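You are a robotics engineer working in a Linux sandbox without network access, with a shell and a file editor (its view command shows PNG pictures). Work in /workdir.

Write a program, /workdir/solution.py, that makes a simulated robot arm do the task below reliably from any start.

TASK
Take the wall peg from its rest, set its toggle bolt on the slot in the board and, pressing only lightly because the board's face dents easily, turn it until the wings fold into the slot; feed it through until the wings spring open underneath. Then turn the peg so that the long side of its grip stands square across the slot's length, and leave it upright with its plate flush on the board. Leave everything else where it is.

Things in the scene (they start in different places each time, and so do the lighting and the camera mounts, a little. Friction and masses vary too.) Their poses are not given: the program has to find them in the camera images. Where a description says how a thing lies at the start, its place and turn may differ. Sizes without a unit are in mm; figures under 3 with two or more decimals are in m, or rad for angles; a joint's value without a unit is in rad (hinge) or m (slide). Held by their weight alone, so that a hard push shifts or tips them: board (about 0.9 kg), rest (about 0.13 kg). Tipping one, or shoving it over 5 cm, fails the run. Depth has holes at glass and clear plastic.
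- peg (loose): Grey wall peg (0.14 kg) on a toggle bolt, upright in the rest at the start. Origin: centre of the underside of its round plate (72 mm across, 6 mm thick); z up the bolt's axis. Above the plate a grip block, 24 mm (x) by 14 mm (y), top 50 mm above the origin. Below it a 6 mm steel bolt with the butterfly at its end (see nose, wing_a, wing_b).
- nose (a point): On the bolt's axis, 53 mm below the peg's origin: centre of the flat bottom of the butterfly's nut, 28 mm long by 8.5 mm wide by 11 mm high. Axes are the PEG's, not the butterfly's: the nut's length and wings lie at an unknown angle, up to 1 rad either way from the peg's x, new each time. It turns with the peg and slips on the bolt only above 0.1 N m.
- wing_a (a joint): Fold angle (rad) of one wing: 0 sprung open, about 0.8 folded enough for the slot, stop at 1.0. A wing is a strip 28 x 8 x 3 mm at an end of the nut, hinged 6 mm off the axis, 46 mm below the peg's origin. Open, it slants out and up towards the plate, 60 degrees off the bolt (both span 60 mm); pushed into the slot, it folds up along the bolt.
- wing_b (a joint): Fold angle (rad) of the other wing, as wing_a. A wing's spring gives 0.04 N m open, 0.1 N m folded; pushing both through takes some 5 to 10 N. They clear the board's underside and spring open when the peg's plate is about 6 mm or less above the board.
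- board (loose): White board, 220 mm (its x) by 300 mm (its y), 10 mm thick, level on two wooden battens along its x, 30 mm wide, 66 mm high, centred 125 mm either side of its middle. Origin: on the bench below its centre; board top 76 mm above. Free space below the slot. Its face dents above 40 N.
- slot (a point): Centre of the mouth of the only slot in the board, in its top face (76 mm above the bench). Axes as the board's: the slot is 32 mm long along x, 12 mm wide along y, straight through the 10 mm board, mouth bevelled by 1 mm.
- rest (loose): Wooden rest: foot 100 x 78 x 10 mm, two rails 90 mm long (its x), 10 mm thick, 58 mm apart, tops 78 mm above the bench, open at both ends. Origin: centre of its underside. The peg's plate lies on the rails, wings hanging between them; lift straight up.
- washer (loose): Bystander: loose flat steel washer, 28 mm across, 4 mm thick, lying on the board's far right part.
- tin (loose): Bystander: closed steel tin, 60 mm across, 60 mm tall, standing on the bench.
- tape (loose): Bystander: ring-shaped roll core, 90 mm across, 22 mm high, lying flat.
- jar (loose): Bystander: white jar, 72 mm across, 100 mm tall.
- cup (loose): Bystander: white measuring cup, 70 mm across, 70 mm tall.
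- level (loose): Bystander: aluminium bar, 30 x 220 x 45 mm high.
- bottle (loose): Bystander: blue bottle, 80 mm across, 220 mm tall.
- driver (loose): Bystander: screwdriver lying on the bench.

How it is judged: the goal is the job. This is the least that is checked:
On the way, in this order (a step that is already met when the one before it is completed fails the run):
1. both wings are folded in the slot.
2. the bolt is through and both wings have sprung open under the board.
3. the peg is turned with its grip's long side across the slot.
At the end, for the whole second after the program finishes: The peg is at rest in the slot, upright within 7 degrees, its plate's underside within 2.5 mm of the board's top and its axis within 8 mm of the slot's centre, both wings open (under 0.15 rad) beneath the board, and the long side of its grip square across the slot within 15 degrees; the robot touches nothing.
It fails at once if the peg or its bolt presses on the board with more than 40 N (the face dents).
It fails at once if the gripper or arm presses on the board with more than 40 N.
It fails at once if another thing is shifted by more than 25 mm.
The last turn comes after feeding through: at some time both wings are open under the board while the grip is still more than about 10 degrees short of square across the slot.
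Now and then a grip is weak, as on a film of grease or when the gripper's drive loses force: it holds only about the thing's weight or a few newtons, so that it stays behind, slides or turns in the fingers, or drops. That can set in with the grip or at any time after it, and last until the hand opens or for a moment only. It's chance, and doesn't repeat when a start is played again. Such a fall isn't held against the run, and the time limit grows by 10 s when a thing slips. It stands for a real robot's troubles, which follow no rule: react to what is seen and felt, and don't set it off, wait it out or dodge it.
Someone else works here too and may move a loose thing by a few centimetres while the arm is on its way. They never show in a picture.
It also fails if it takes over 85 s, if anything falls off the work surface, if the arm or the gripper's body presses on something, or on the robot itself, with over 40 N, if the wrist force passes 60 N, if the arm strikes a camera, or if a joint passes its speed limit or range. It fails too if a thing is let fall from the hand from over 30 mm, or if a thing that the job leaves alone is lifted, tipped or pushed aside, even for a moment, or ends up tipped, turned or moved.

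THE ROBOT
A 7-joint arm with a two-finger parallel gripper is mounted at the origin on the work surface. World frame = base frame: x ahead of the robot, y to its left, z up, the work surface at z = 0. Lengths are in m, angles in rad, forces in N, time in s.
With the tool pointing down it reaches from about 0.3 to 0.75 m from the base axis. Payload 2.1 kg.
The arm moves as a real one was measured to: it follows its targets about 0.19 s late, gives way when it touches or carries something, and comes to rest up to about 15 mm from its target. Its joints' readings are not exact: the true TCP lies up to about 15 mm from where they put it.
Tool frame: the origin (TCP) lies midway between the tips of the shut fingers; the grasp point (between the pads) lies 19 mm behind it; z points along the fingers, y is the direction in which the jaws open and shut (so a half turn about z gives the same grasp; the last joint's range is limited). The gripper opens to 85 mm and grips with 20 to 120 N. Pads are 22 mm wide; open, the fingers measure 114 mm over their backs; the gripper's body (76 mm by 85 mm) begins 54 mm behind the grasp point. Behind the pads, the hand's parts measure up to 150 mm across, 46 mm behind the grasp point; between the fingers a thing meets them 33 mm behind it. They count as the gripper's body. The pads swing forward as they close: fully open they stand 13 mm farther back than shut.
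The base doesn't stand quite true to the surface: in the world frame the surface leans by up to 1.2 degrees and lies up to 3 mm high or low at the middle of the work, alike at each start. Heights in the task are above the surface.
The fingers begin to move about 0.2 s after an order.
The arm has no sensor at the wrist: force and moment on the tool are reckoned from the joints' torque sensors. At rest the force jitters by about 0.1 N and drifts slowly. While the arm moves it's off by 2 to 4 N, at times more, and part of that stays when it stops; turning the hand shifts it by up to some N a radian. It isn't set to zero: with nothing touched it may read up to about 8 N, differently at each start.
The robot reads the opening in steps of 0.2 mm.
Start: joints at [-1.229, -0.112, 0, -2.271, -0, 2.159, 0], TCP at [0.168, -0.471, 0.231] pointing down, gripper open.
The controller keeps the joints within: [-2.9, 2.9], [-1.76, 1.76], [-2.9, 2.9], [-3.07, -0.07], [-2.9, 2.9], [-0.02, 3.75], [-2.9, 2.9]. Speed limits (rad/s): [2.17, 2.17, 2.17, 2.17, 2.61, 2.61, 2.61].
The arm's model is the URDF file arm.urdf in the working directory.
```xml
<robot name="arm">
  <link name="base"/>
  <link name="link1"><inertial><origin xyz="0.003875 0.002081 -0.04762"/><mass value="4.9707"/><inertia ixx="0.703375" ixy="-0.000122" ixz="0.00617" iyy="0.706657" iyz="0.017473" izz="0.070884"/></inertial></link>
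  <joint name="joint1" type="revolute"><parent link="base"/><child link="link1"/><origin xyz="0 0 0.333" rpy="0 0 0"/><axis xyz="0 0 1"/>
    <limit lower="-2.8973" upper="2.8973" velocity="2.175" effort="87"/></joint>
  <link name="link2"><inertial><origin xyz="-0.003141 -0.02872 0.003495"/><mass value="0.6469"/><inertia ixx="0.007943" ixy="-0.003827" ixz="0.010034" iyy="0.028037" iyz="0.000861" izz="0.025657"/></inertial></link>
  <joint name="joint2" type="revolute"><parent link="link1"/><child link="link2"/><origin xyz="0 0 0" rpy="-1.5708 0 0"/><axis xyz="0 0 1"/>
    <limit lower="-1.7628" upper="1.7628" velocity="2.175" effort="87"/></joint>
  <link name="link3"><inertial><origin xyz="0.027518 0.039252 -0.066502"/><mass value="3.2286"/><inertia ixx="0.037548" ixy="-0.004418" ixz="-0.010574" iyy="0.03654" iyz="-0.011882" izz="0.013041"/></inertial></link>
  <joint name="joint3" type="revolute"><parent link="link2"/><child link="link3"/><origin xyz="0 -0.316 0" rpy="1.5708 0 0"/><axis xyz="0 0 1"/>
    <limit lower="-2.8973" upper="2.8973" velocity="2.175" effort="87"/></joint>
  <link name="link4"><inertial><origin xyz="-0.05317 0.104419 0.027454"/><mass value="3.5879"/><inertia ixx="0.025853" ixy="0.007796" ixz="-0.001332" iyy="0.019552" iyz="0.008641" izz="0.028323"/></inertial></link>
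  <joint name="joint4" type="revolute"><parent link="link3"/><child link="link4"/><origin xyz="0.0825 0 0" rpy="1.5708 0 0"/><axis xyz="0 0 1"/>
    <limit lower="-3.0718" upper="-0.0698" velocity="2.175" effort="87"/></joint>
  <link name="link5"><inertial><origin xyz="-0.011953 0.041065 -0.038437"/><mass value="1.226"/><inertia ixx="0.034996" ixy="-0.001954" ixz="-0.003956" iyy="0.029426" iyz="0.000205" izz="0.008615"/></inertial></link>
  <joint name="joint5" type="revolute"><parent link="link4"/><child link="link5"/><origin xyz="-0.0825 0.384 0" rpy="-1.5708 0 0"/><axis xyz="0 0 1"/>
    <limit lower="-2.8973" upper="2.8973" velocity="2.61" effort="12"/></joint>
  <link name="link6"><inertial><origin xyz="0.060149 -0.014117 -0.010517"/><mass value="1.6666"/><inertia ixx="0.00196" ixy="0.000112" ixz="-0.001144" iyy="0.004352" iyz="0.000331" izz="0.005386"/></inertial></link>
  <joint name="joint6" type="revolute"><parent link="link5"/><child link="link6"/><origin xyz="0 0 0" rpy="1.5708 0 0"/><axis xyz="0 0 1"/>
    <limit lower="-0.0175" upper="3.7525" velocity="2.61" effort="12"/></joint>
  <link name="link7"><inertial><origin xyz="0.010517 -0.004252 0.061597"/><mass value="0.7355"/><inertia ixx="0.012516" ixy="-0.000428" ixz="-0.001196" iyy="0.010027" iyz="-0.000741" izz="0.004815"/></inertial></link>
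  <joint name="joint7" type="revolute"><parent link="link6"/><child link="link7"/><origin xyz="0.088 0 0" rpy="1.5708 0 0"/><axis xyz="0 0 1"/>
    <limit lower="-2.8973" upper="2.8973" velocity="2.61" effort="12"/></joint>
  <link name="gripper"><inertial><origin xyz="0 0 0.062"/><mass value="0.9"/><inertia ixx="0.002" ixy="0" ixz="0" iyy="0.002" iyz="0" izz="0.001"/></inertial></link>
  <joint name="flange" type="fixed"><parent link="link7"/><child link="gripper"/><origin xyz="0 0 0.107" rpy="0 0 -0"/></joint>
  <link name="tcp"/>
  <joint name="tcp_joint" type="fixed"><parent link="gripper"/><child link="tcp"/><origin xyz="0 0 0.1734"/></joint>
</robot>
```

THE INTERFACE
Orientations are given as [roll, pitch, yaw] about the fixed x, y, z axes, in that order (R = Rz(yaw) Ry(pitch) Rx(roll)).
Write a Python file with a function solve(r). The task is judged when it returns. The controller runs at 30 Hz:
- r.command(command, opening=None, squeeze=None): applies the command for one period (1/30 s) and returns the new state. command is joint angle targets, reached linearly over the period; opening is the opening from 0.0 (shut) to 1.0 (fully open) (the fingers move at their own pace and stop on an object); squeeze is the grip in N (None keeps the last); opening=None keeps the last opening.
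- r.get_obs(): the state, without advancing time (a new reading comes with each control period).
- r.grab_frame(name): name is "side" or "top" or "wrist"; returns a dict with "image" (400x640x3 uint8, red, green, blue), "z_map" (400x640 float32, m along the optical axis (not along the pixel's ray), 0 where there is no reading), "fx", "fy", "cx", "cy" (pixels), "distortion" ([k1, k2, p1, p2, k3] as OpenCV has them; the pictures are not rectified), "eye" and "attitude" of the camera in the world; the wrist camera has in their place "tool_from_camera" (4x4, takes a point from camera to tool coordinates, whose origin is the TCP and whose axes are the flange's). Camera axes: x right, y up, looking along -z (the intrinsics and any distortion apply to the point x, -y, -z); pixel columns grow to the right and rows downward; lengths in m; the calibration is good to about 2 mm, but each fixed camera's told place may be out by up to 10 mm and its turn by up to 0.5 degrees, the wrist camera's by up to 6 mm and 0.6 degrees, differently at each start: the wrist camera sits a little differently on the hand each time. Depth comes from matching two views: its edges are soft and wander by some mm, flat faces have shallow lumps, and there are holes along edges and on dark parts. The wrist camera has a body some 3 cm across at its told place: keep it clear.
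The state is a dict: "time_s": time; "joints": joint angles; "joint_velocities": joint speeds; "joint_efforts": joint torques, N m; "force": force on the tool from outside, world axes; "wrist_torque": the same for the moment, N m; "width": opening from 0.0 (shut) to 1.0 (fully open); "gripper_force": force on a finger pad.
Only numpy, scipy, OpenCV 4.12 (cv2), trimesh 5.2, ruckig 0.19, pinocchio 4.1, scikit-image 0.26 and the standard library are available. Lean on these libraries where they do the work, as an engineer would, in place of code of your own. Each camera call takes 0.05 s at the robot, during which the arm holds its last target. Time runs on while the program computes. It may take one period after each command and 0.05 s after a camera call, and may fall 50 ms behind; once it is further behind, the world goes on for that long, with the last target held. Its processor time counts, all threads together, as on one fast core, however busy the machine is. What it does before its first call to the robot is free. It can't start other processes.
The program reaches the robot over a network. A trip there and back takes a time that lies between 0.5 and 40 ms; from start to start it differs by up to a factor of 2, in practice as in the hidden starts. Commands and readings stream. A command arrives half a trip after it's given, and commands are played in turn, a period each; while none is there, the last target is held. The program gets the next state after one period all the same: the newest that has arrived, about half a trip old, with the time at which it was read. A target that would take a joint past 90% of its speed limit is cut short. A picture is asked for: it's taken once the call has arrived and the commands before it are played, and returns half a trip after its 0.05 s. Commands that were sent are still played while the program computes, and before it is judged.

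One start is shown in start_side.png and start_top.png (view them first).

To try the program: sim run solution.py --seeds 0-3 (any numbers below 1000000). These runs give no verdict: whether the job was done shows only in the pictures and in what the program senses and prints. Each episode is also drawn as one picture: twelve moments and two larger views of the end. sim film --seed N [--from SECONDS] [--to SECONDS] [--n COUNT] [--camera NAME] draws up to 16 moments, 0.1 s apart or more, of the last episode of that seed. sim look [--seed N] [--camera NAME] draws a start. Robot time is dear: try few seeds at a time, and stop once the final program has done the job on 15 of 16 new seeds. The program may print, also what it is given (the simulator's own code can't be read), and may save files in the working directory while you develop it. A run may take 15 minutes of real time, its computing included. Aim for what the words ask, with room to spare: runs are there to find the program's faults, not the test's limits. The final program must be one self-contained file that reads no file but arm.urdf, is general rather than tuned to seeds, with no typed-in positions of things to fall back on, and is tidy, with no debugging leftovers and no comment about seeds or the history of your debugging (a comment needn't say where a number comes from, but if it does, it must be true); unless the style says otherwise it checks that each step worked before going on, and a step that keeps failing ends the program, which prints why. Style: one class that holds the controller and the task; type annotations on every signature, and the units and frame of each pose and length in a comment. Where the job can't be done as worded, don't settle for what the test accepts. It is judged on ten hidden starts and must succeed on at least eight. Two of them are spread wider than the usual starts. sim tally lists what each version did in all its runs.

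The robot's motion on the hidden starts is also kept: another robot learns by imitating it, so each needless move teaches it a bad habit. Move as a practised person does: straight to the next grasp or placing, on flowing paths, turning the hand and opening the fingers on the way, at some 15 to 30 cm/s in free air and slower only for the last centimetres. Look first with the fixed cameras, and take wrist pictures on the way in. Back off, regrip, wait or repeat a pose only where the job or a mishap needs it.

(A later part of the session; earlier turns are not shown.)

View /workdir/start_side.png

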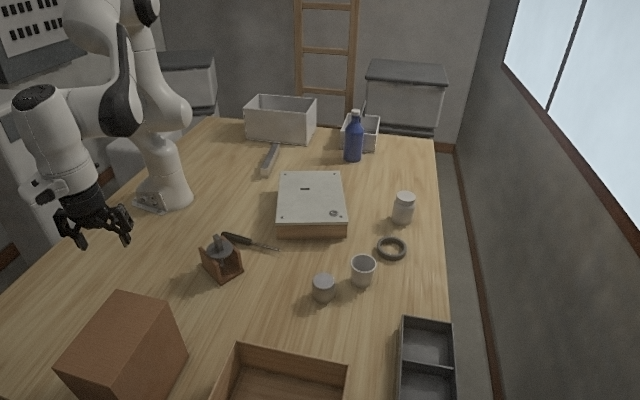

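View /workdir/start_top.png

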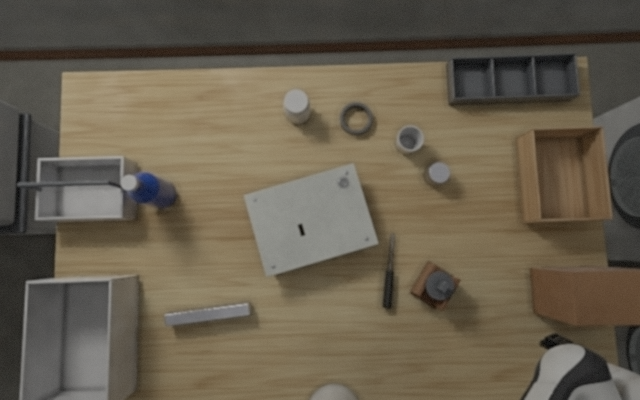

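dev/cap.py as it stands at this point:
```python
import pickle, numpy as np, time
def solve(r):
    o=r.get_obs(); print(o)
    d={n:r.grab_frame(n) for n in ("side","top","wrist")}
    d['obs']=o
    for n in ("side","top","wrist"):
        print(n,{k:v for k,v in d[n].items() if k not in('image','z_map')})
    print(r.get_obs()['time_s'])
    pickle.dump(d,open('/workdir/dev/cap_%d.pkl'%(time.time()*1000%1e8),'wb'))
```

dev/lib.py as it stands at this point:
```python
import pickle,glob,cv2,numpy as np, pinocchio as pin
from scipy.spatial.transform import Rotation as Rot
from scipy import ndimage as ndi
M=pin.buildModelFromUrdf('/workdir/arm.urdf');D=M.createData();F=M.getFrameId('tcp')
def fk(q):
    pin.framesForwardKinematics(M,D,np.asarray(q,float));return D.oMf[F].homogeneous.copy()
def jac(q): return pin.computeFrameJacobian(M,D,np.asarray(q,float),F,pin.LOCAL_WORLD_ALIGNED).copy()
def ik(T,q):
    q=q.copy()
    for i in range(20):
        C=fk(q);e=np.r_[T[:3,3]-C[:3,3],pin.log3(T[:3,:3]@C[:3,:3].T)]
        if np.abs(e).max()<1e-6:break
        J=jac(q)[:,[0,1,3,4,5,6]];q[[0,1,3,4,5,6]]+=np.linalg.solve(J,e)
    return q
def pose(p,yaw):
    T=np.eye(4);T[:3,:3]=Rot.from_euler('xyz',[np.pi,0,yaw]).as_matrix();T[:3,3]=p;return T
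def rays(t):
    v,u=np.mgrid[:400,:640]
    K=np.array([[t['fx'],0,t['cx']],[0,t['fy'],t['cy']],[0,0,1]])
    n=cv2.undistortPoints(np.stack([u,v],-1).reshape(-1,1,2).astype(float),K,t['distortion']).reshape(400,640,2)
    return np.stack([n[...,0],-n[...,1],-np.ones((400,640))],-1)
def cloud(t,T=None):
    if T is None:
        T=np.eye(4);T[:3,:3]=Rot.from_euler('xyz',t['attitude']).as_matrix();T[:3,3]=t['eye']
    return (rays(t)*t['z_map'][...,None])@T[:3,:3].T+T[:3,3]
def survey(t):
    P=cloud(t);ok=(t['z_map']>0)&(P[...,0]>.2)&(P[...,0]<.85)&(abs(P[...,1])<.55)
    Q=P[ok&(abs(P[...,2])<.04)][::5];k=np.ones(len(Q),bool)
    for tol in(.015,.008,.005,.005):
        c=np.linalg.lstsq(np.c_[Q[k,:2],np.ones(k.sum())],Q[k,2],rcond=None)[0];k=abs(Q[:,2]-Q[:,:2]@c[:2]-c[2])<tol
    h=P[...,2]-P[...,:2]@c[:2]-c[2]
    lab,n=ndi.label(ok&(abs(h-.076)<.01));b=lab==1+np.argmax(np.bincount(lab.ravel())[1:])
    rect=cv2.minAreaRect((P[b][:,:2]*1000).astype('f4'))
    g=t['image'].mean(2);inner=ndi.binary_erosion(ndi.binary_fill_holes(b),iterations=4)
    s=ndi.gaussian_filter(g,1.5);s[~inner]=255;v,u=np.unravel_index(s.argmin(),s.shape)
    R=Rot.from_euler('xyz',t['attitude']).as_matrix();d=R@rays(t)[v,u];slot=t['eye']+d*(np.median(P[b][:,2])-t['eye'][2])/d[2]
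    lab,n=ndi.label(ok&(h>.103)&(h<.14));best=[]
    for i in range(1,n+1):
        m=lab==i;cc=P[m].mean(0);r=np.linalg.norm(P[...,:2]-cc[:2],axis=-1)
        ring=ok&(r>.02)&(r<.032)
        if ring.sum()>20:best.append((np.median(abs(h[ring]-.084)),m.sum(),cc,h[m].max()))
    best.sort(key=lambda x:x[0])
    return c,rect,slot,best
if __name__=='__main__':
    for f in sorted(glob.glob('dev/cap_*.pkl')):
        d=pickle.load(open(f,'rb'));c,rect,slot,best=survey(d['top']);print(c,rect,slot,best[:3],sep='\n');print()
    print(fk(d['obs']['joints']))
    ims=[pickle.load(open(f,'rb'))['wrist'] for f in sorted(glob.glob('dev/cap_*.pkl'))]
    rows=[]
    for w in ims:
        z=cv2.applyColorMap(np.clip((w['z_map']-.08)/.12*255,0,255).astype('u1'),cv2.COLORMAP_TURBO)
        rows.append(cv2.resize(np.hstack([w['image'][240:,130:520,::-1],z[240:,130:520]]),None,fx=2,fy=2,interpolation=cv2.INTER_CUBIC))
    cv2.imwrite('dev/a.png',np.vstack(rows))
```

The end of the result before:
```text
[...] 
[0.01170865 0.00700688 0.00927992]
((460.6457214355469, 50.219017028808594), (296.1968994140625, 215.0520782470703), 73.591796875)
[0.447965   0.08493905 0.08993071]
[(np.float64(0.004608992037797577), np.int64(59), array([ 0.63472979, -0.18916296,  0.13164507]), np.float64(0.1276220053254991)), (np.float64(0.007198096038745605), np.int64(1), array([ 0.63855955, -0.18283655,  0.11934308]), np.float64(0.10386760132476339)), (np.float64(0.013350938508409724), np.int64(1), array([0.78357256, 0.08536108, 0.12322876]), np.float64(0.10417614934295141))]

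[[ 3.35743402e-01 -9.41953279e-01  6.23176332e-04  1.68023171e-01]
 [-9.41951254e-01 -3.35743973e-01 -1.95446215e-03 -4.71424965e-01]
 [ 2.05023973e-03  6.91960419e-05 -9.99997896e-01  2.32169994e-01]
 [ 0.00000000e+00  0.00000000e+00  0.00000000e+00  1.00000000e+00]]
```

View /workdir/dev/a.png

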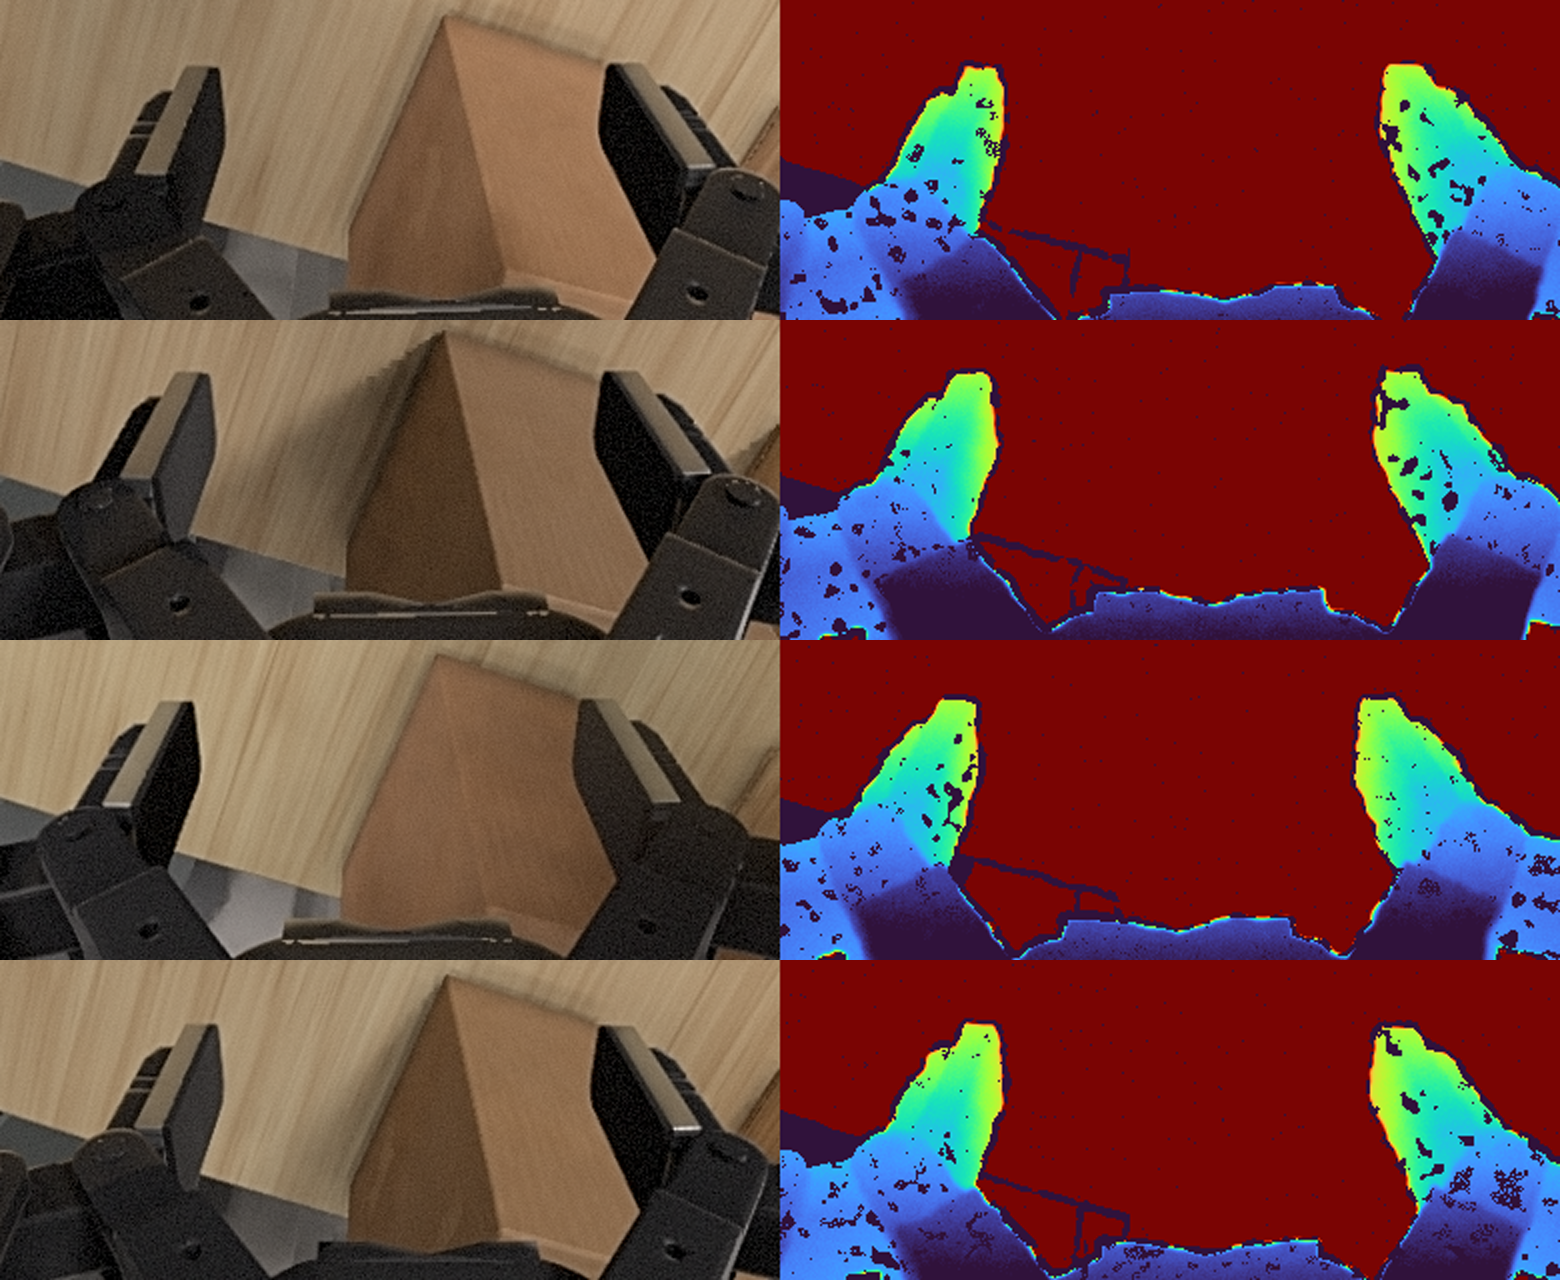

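```bash
cd /workdir; cat > dev/e1.py <<'E'
import sys,time;sys.path.insert(0,'/workdir/dev')
exec(open('/workdir/dev/lib.py').read().split("if __name__")[0])
def solve(r):
    log=[];pics=[];S={}
    o=r.get_obs();S['q']=o['joints'].copy();S['q'][2]=0;S['p']=fk(S['q'])[:3,3];S['yaw']=-1.229
    def step(p,yaw,**k):
        S['q']=ik(pose(p,yaw),S['q']);o=r.command(S['q'],**k);log.append((S['q'].copy(),o))
    def go(p,yaw,T,hold=0,**k):
        p=np.array(p);n=int(T*30)
        for i in range(1,n+1):
            s=i/n;s=s**3*(10-15*s+6*s*s);step(S['p']+(p-S['p'])*s,S['yaw']+(yaw-S['yaw'])*s,**k)
        S['p']=p;S['yaw']=yaw
        for i in range(int(hold*30)):step(p,yaw)
    def pic(n='wrist'):
        a=r.get_obs();f=r.grab_frame(n);f['o0']=a;f['o']=r.get_obs();f['name']=n;pics.append(f);return f
    pic();t=pic('top');c,rect,slot,best=survey(t);pg=best[0][2].copy();pg[2]=0
    go(pg+[-.14,0,.2],0,1.8,.6);pic()
    go(pg+[-.08,0,.18],0,.6,.6);pic()
    go(pg+[-.03,0,.17],0,.6,.6);pic()
    go(pg+[0,0,.155],0,.6,.6);pic()
    s=slot.copy();s[2]=0
    go(pg+[0,0,.23],0,.6)
    go(s+[0,0,.23],0,1.8,.6);pic()
    go(s+[0,0,.16],0,.8,.6);pic()
    b=S['p'].copy()
    for ax in range(3):
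        e=np.eye(3)[ax]
        go(b+e*.02,0,1.5,.3);go(b,0,1.5,.3)
    go(b,.6,1.2,.5);pic();go(b,-.6,2,.5);pic()
    pickle.dump((log,pics),open('/workdir/dev/e1_%.3f.pkl'%t['eye'][0],'wb'))
E
sim run dev/e1.py --seeds 0-1; cat > dev/v1.py <<'E'
import sys;sys.path.insert(0,'dev')
from lib import *
for j,f in enumerate(sorted(glob.glob('dev/e1_*.pkl'))):
    log,pics=pickle.load(open(f,'rb'))
    im=[p['image'][...,::-1] for p in pics[2:8]]
    cv2.imwrite('dev/a%d.png'%j,np.vstack([np.hstack(im[i:i+2]) for i in(0,2,4)]))
    print([(round(p['o0']['time_s'],3),round(p['o']['time_s'],3)) for p in pics])
E
python dev/v1.py; python -c "import matplotlib"
```

View /workdir/dev/a0.png

View /workdir/dev/a1.png

```text
seed 0: ran (28.02 s, 0.5 s of it while the program computed)
  peaks (forces smoothed over 0.04 s; joint_speed as a share of its limit): {'wrist_N': 1.73, 'joint_speed': 0.42}
seed 1: ran (27.95 s, 0.32 s of it while the program computed)
  peaks (forces smoothed over 0.04 s; joint_speed as a share of its limit): {'wrist_N': 1.89, 'joint_speed': 0.55}
seed 0 drawn, picture: /workdir/pics/film_6_0.png
seed 1 drawn, picture: /workdir/pics/film_6_1.png
2 run
[(0.0, 0.075), (0.075, 0.167), (2.883, 2.975), (4.175, 4.267), (5.467, 5.558), (6.758, 6.858), (9.858, 9.958), (11.358, 11.45), (23.95, 24.042), (26.542, 26.633)]
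[(0.0, 0.067), (0.067, 0.142), (3.042, 3.125), (4.325, 4.408), (5.608, 5.692), (6.892, 6.975), (9.975, 10.058), (11.458, 11.542), (24.042, 24.125), (26.625, 26.708)]
Traceback (most recent call last):
  File "<string>", line 1, in <module>
    import matplotlib
ModuleNotFoundError: No module named 'matplotlib'
```

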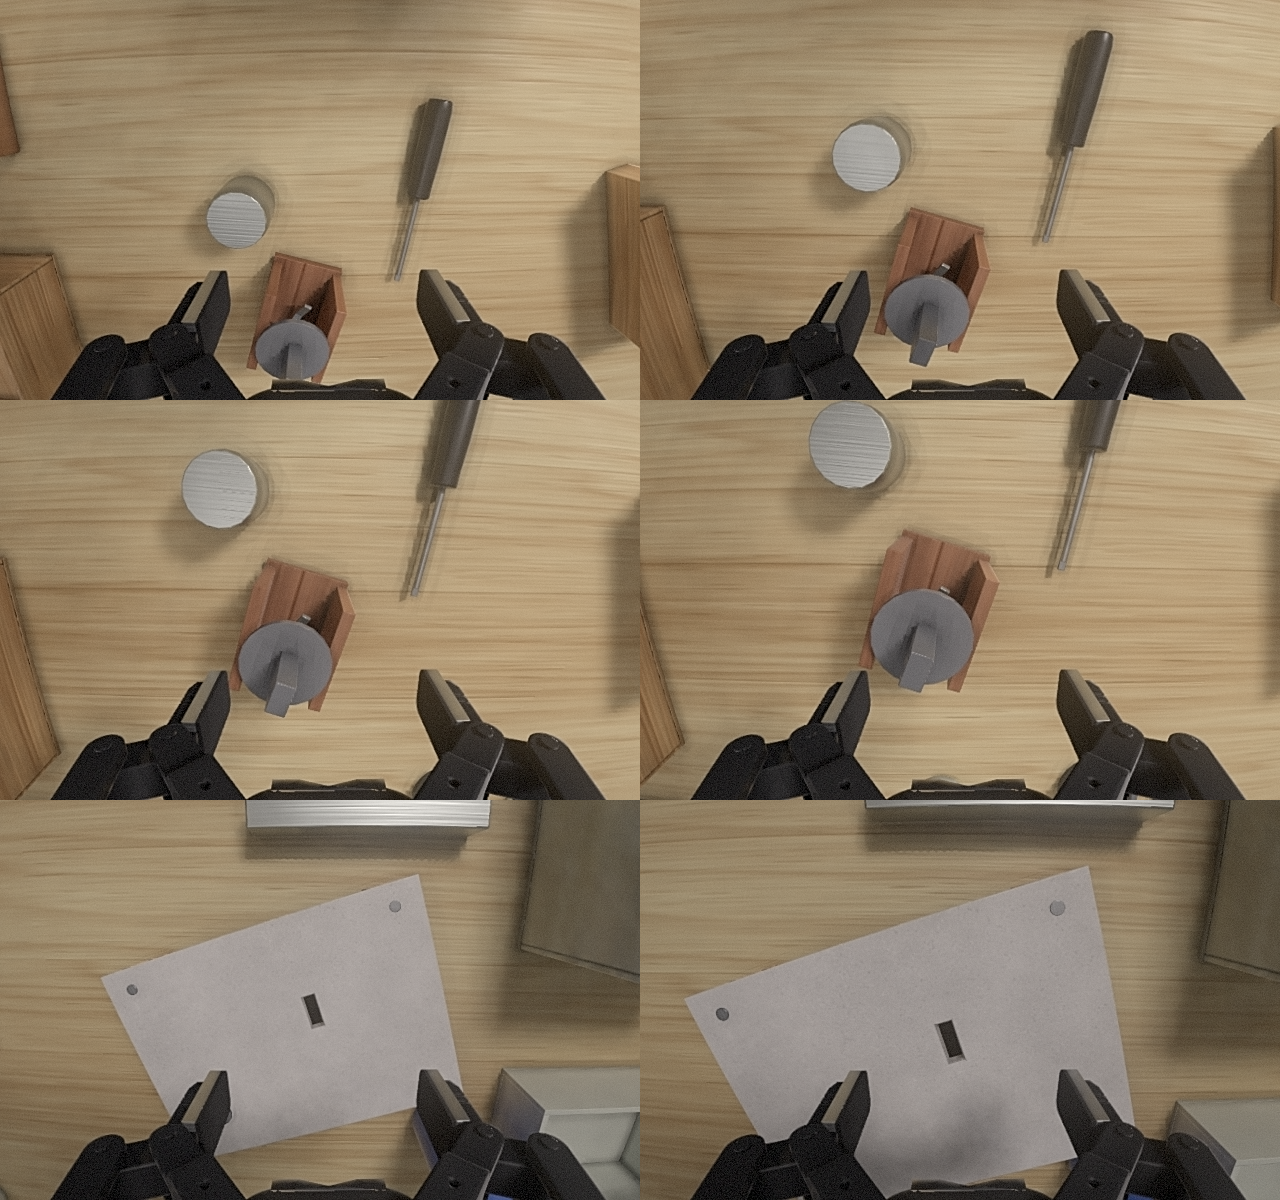

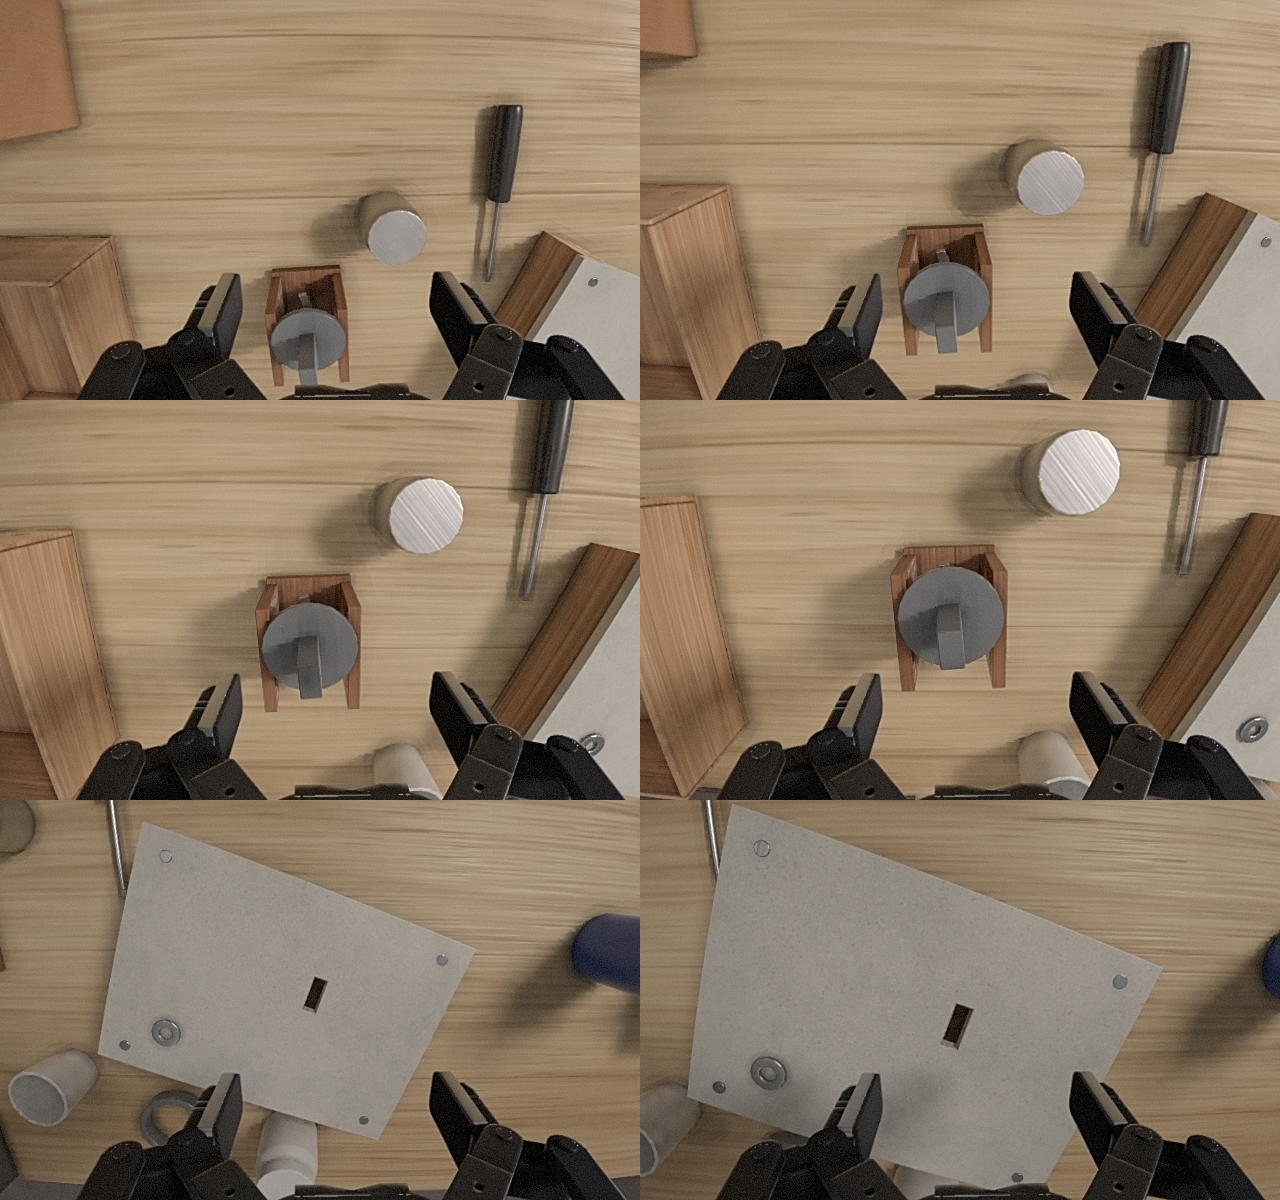

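```bash
cd /workdir; cat >> dev/plot.py <<'E'
import cv2,numpy as np
def plot(fn,panels,W=1500,H=200):
    out=[];cols=[(0,0,220),(0,150,0),(220,0,0),(0,160,200),(180,0,180),(160,160,0),(0,0,0)]
    for name,t,Y in panels:
        t=np.asarray(t);Y=np.asarray(Y,float).reshape(len(t),-1);im=np.full((H,W,3),255,'u1')
        lo,hi=np.nanmin(Y),np.nanmax(Y)+1e-9
        X=lambda x:50+(x-t[0])/(t[-1]-t[0])*(W-60);Yy=lambda y:H-15-(y-lo)/(hi-lo)*(H-30)
        st=10**np.floor(np.log10((hi-lo)/2));st*=2 if (hi-lo)/st>10 else 1
        for y in np.arange(np.ceil(lo/st)*st,hi,st):
            cv2.line(im,(50,int(Yy(y))),(W,int(Yy(y))),(225,)*3);cv2.putText(im,'%g'%round(y,5),(2,int(Yy(y))+4),0,.38,(0,0,0))
        for x in np.arange(np.ceil(t[0]),t[-1]):
            cv2.line(im,(int(X(x)),0),(int(X(x)),H-12),(225,)*3);cv2.putText(im,'%d'%x,(int(X(x))-4,H-2),0,.38,(0,0,0))
        for i in range(Y.shape[1]):cv2.polylines(im,[(np.c_[X(t),Yy(Y[:,i])]*8).astype('i4')],False,cols[i],1,cv2.LINE_AA,3)
        cv2.putText(im,name,(60,14),0,.5,(0,0,0));out.append(im)
    cv2.imwrite(fn,np.vstack(out))
E
cat > dev/v2.py <<'E'
import sys;sys.path.insert(0,'dev')
from lib import *;from plot import plot
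rows=[]
for j,f in enumerate(sorted(glob.glob('dev/e1_*.pkl'))):
    log,pics=pickle.load(open(f,'rb'))
    t=np.array([o['time_s'] for q,o in log]);qc=np.array([q for q,o in log]);q=np.array([o['joints'] for q,o in log])
    Tc=np.array([fk(x) for x in qc]);T=np.array([fk(x) for x in q])
    d=6;e=(q[d:]-qc[:-d])
    k=t>11.6
    plot('dev/p%d.png'%j,[('pos err delayed mm',t[d:],(T[d:,:3,3]-Tc[:-d,:3,3])*1e3),('q err mrad',t[d:],e*1e3),('small',t[k],np.c_[T[k,:3,3]-Tc[k][0,:3,3],Tc[k,:3,3]-Tc[k][0,:3,3]]*1e3),
     ('rot err deg',t[d:],np.degrees([pin.log3(a[:3,:3]@b[:3,:3].T) for a,b in zip(T[d:],Tc[:-d])])),('F',t,[o['force'] for q,o in log]),('M',t,[o['wrist_torque'] for q,o in log])],H=230)
    r=[];r2=[]
    for p in pics[2:6]:
        P=cloud(p,fk(p['o']['joints'])@p['tool_from_camera']);h=P[...,2]
        m=(h>.11)&(h<.14)&(p['z_map']>.17);v,u=np.nonzero(m);v=min(int(np.median(v))-25,330);u=int(np.median(u))
        z=cv2.applyColorMap(np.clip(h/.14*255,0,255).astype('u1'),cv2.COLORMAP_TURBO);z[p['z_map']==0]=0
        r.append(cv2.resize(p['image'][v-70:v+70,u-65:u+65,::-1],None,fx=3,fy=3,interpolation=cv2.INTER_CUBIC));r2.append(cv2.resize(z[v-70:v+70,u-65:u+65],None,fx=3,fy=3,interpolation=0))
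    rows+=[np.hstack(r),np.hstack(r2)]
cv2.imwrite('dev/a.png',np.vstack(rows))
E
python dev/v2.py
```

View /workdir/dev/p0.png

View /workdir/dev/a.png

```text
Traceback (most recent call last):
  File "/workdir/dev/v2.py", line 17, in <module>
    r.append(cv2.resize(p['image'][v-70:v+70,u-65:u+65,::-1],None,fx=3,fy=3,interpolation=cv2.INTER_CUBIC));r2.append(cv2.resize(z[v-70:v+70,u-65:u+65],None,fx=3,fy=3,interpolation=0))
             ~~~~~~~~~~^^^^^^^^^^^^^^^^^^^^^^^^^^^^^^^^^^^^^^^^^^^^^^^^^^^^^^^^^^^^^^^^^^^^^^^^^^^^^^^^^^^
cv2.error: OpenCV(4.12.0) /io/opencv/modules/imgproc/src/resize.cpp:4208: error: (-215:Assertion failed) !ssize.empty() in function 'resize'
```

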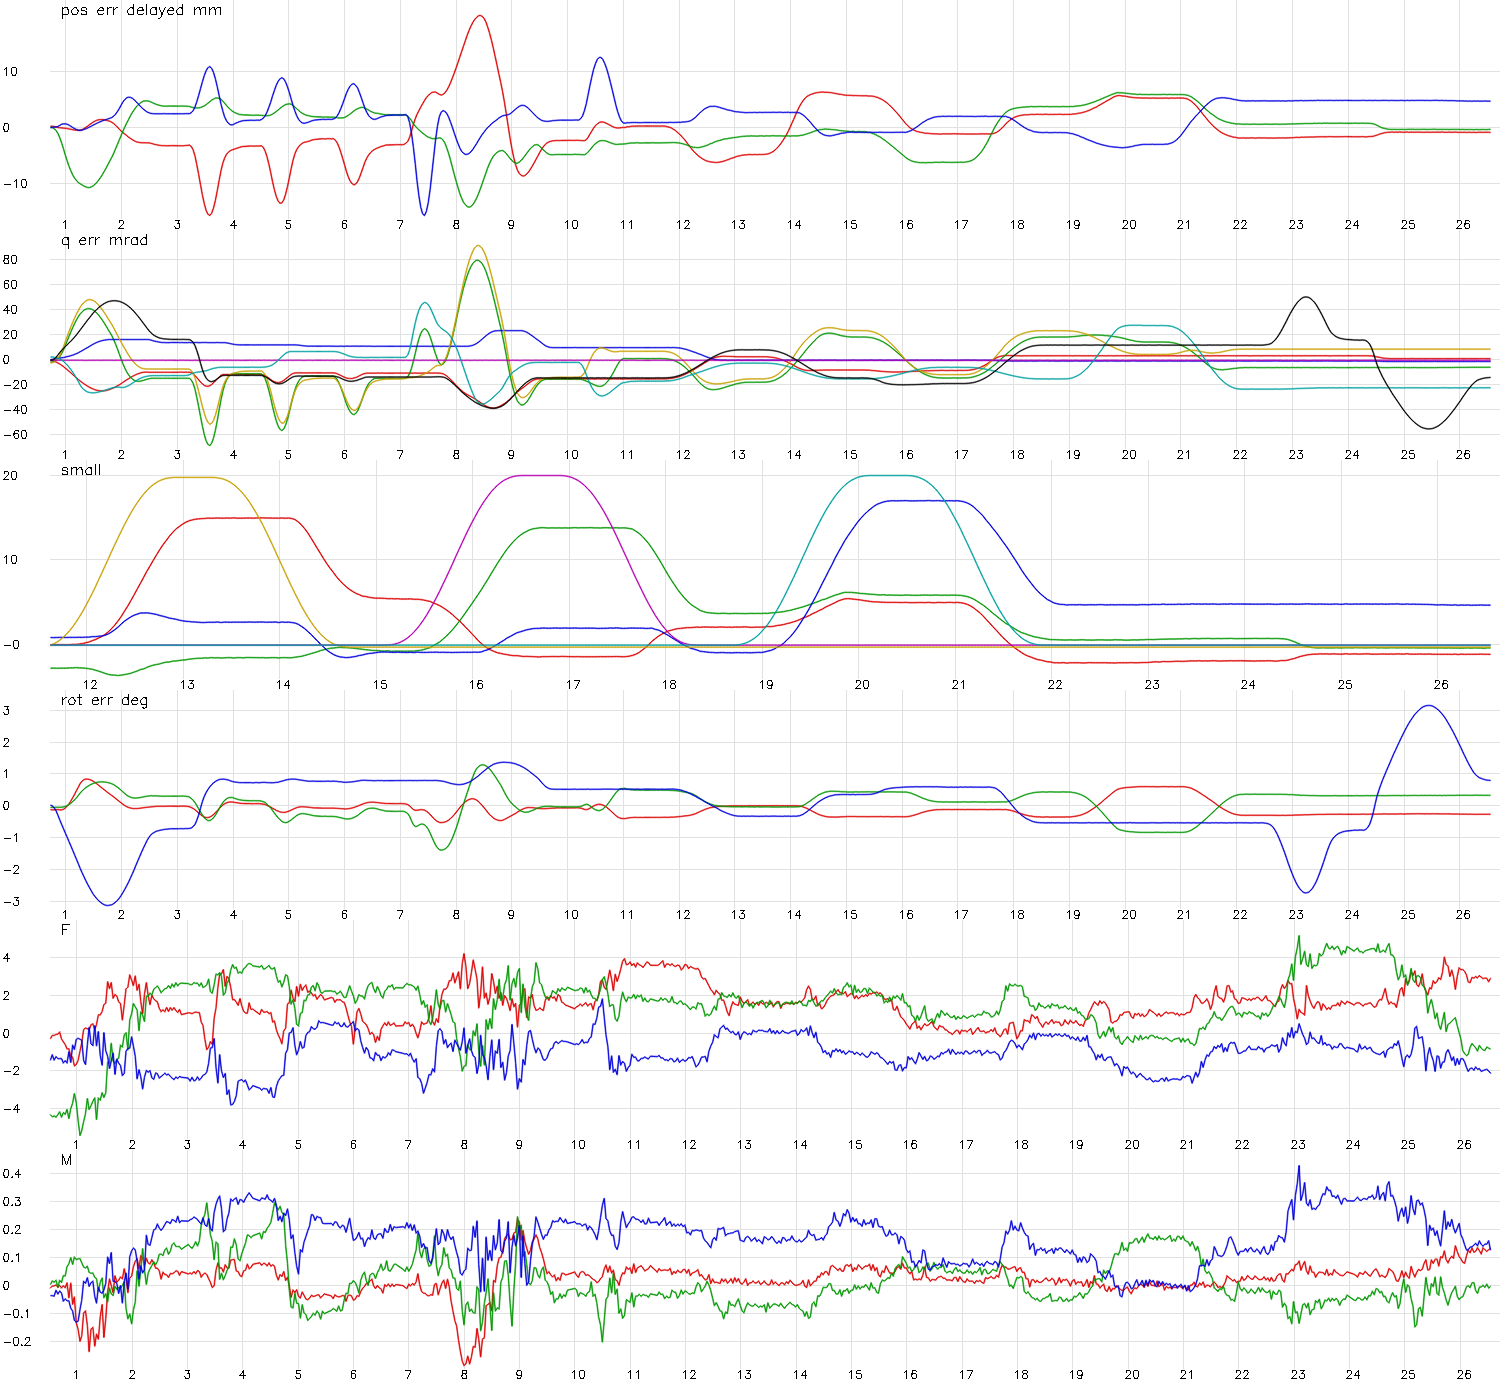

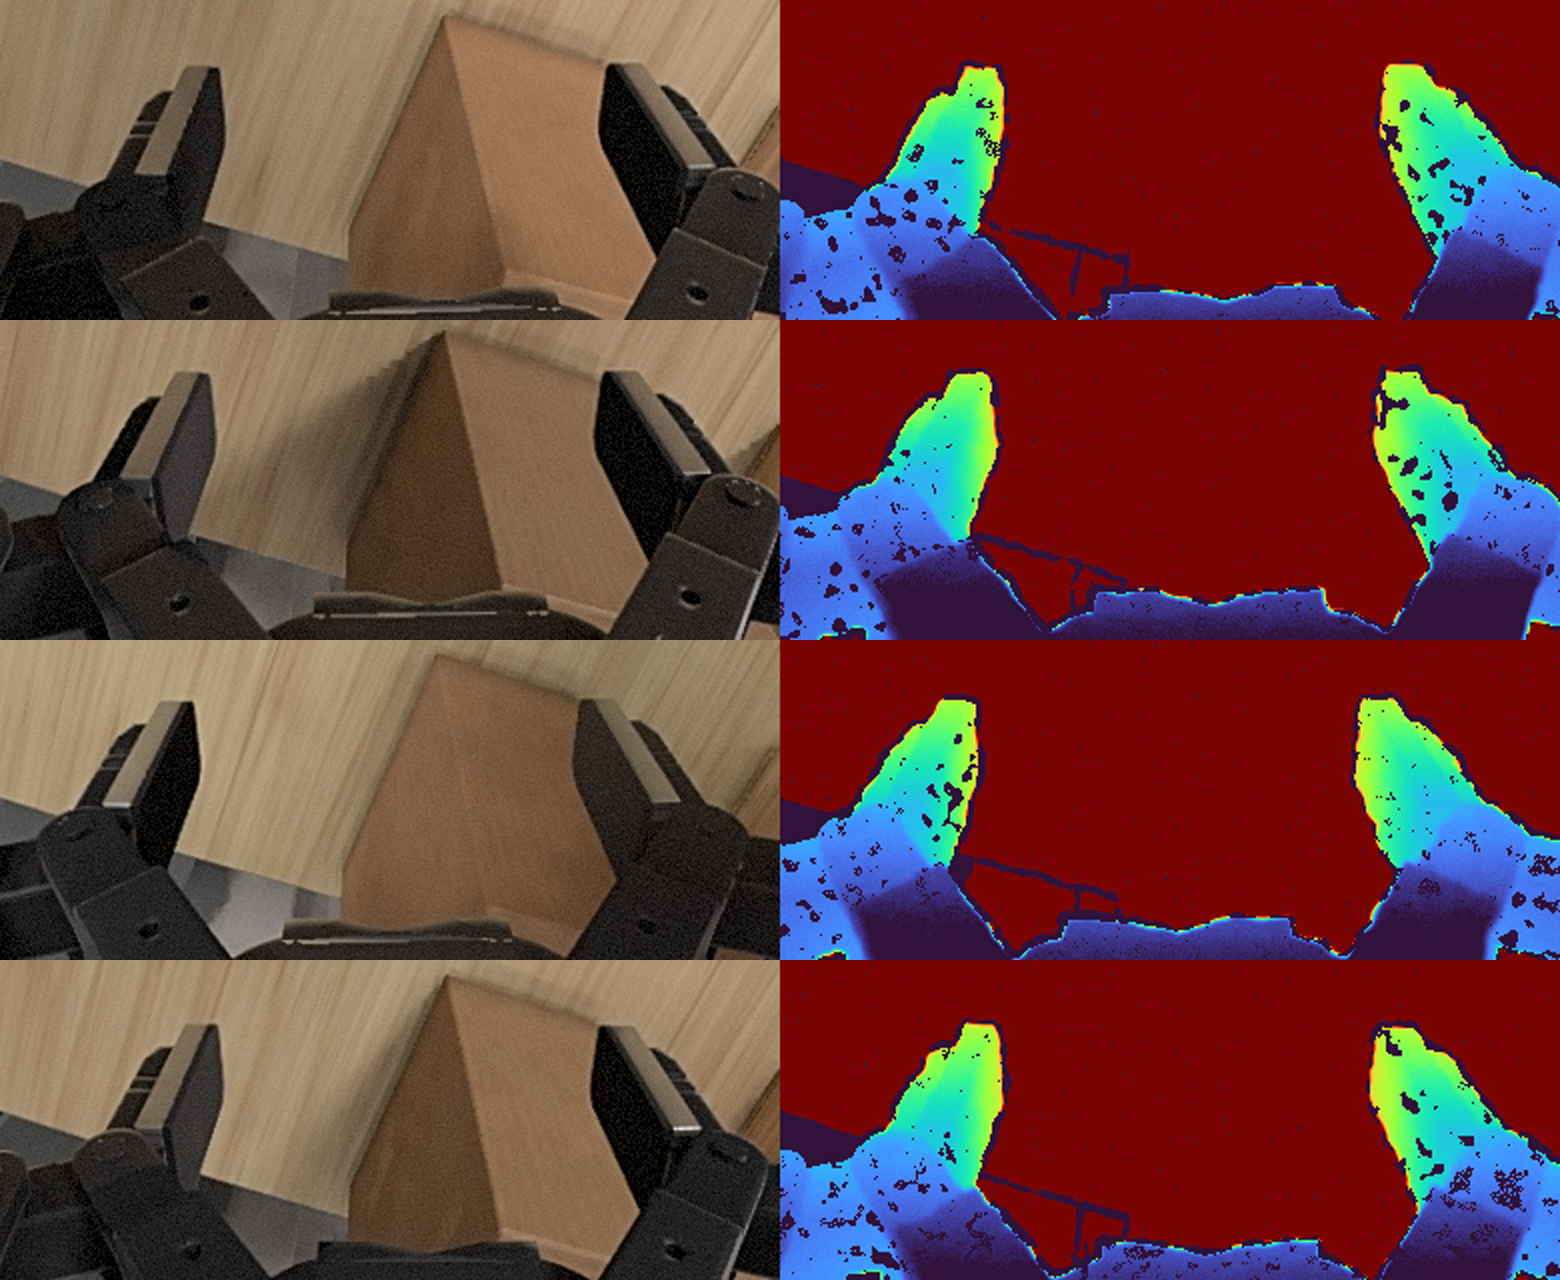

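```bash
cd /workdir; sed -i 's/(p\[.z_map.\]>.17);/(p["z_map"]>.17);m[:,:230]=0;m[:,420:]=0;/' dev/v2.py; python dev/v2.py; cat > dev/fit.py <<'E'
import sys;sys.path.insert(0,'dev')
from lib import *;from plot import plot
from scipy.signal import savgol_filter as sg
from scipy.optimize import least_squares
np.set_printoptions(precision=3,suppress=True,linewidth=160)
FL=M.getFrameId('gripper')
for f in sorted(glob.glob('dev/e1_*.pkl')):
  log,pics=pickle.load(open(f,'rb'))
  t=np.array([o['time_s'] for q,o in log]);qc=np.array([q for q,o in log]);q=np.array([o['joints'] for q,o in log]);v=np.array([o['joint_velocities'] for q,o in log])
  print('noise',q[-8:].std(0)*1e3,v[-8:].std(0),np.unique(np.diff(t).round(3),return_counts=True))
  v=sg(v,5,2,axis=0);a=sg(v,5,2,deriv=1,delta=1/30,axis=0)
  Ma=np.array([pin.crba(M,D,x)@y for x,y in zip(q,a)])
  for fr in(FL,F):
   J=np.array([pin.computeFrameJacobian(M,D,x,fr,pin.LOCAL_WORLD_ALIGNED).copy() for x in q])
   A=np.einsum('nki,nkj->nij',J[:,:3],J[:,:3]);B=np.einsum('nki,nkj->nij',J[:,3:],J[:,3:])
   mv=abs(v)>.01
   def res(x):
    i=np.arange(len(t));e=np.array([np.interp(i-x[0],i,c) for c in qc.T]).T-q
    K=np.diag([40,30,50,25,35,25,10])+x[1]*A+x[2]*B;Dm=x[3]*np.diag([4,6,5,5,3,2,1])+x[4]*A+x[5]*B
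    r=np.einsum('nij,nj->ni',K,e)-np.einsum('nij,nj->ni',Dm,v)-x[6]*Ma-x[7:14]*np.sign(v)-x[14:21]-x[21:28]*a
    return np.r_[r[mv],1e-2*x[7:]]
   s=least_squares(res,np.r_[1,400,15,1,37,2,1,np.ones(7)*.5,np.zeros(14)],loss='soft_l1',f_scale=.1)
   print(fr,s.fun.std(),s.x[:7],s.x[7:14],s.x[14:21],s.x[21:],mv.sum(0),sep='\n  ')
E
python dev/fit.py
```

View /workdir/dev/a.png

```text
noise [0.018 0.016 0.017 0.018 0.014 0.025 0.746] [0.001 0.001 0.001 0.001 0.001 0.001 0.007] (array([0.033, 0.125, 0.133]), array([754,   5,   2]))
17
  0.1143955820204522
  [  3.806 198.214   8.522   1.129  12.157   0.896   0.488]
  [0.439 0.676 0.115 0.489 0.    0.624 0.272]
  [ 0.177 -0.001 -0.254 -0.211 -0.    -0.222 -0.028]
  [-0.066  0.13  -0.209  0.03  -0.     0.072 -0.003]
  [222 276  68 276   0 123 278]
19
  0.13139808670377112
  [ 4.559 81.976  7.389  0.908  0.903  0.586  0.228]
  [0.315 0.401 0.148 0.48  0.    0.672 0.246]
  [ 0.145 -0.019 -0.325 -0.118 -0.    -0.235 -0.028]
  [-0.079  0.028  0.196  0.066  0.     0.019 -0.041]
  [222 276  68 276   0 123 278]
noise [0.016 0.015 0.027 0.011 0.012 0.022 0.643] [0.001 0.001 0.001 0.    0.001 0.001 0.006] (array([0.033, 0.117]), array([754,   7]))
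17
  0.10850830454629107
  [  2.937 325.159  11.22    1.169  28.144   1.385   0.795]
  [0.534 0.974 0.136 0.668 0.    0.662 0.315]
  [-0.02   0.107 -0.354 -0.273 -0.    -0.28  -0.016]
  [-0.052  0.166  0.012  0.083 -0.     0.061  0.017]
  [195 255  46 277   0  77 281]
19
  0.1362227115586034
  [  3.696 125.913   3.807   0.946   6.353   0.347   0.289]
  [0.366 0.496 0.143 0.628 0.    0.698 0.219]
  [ 0.065  0.01  -0.347 -0.129  0.    -0.246 -0.031]
  [ 0.006  0.081  0.403  0.128  0.     0.047 -0.022]
  [195 255  46 277   0  77 281]
```

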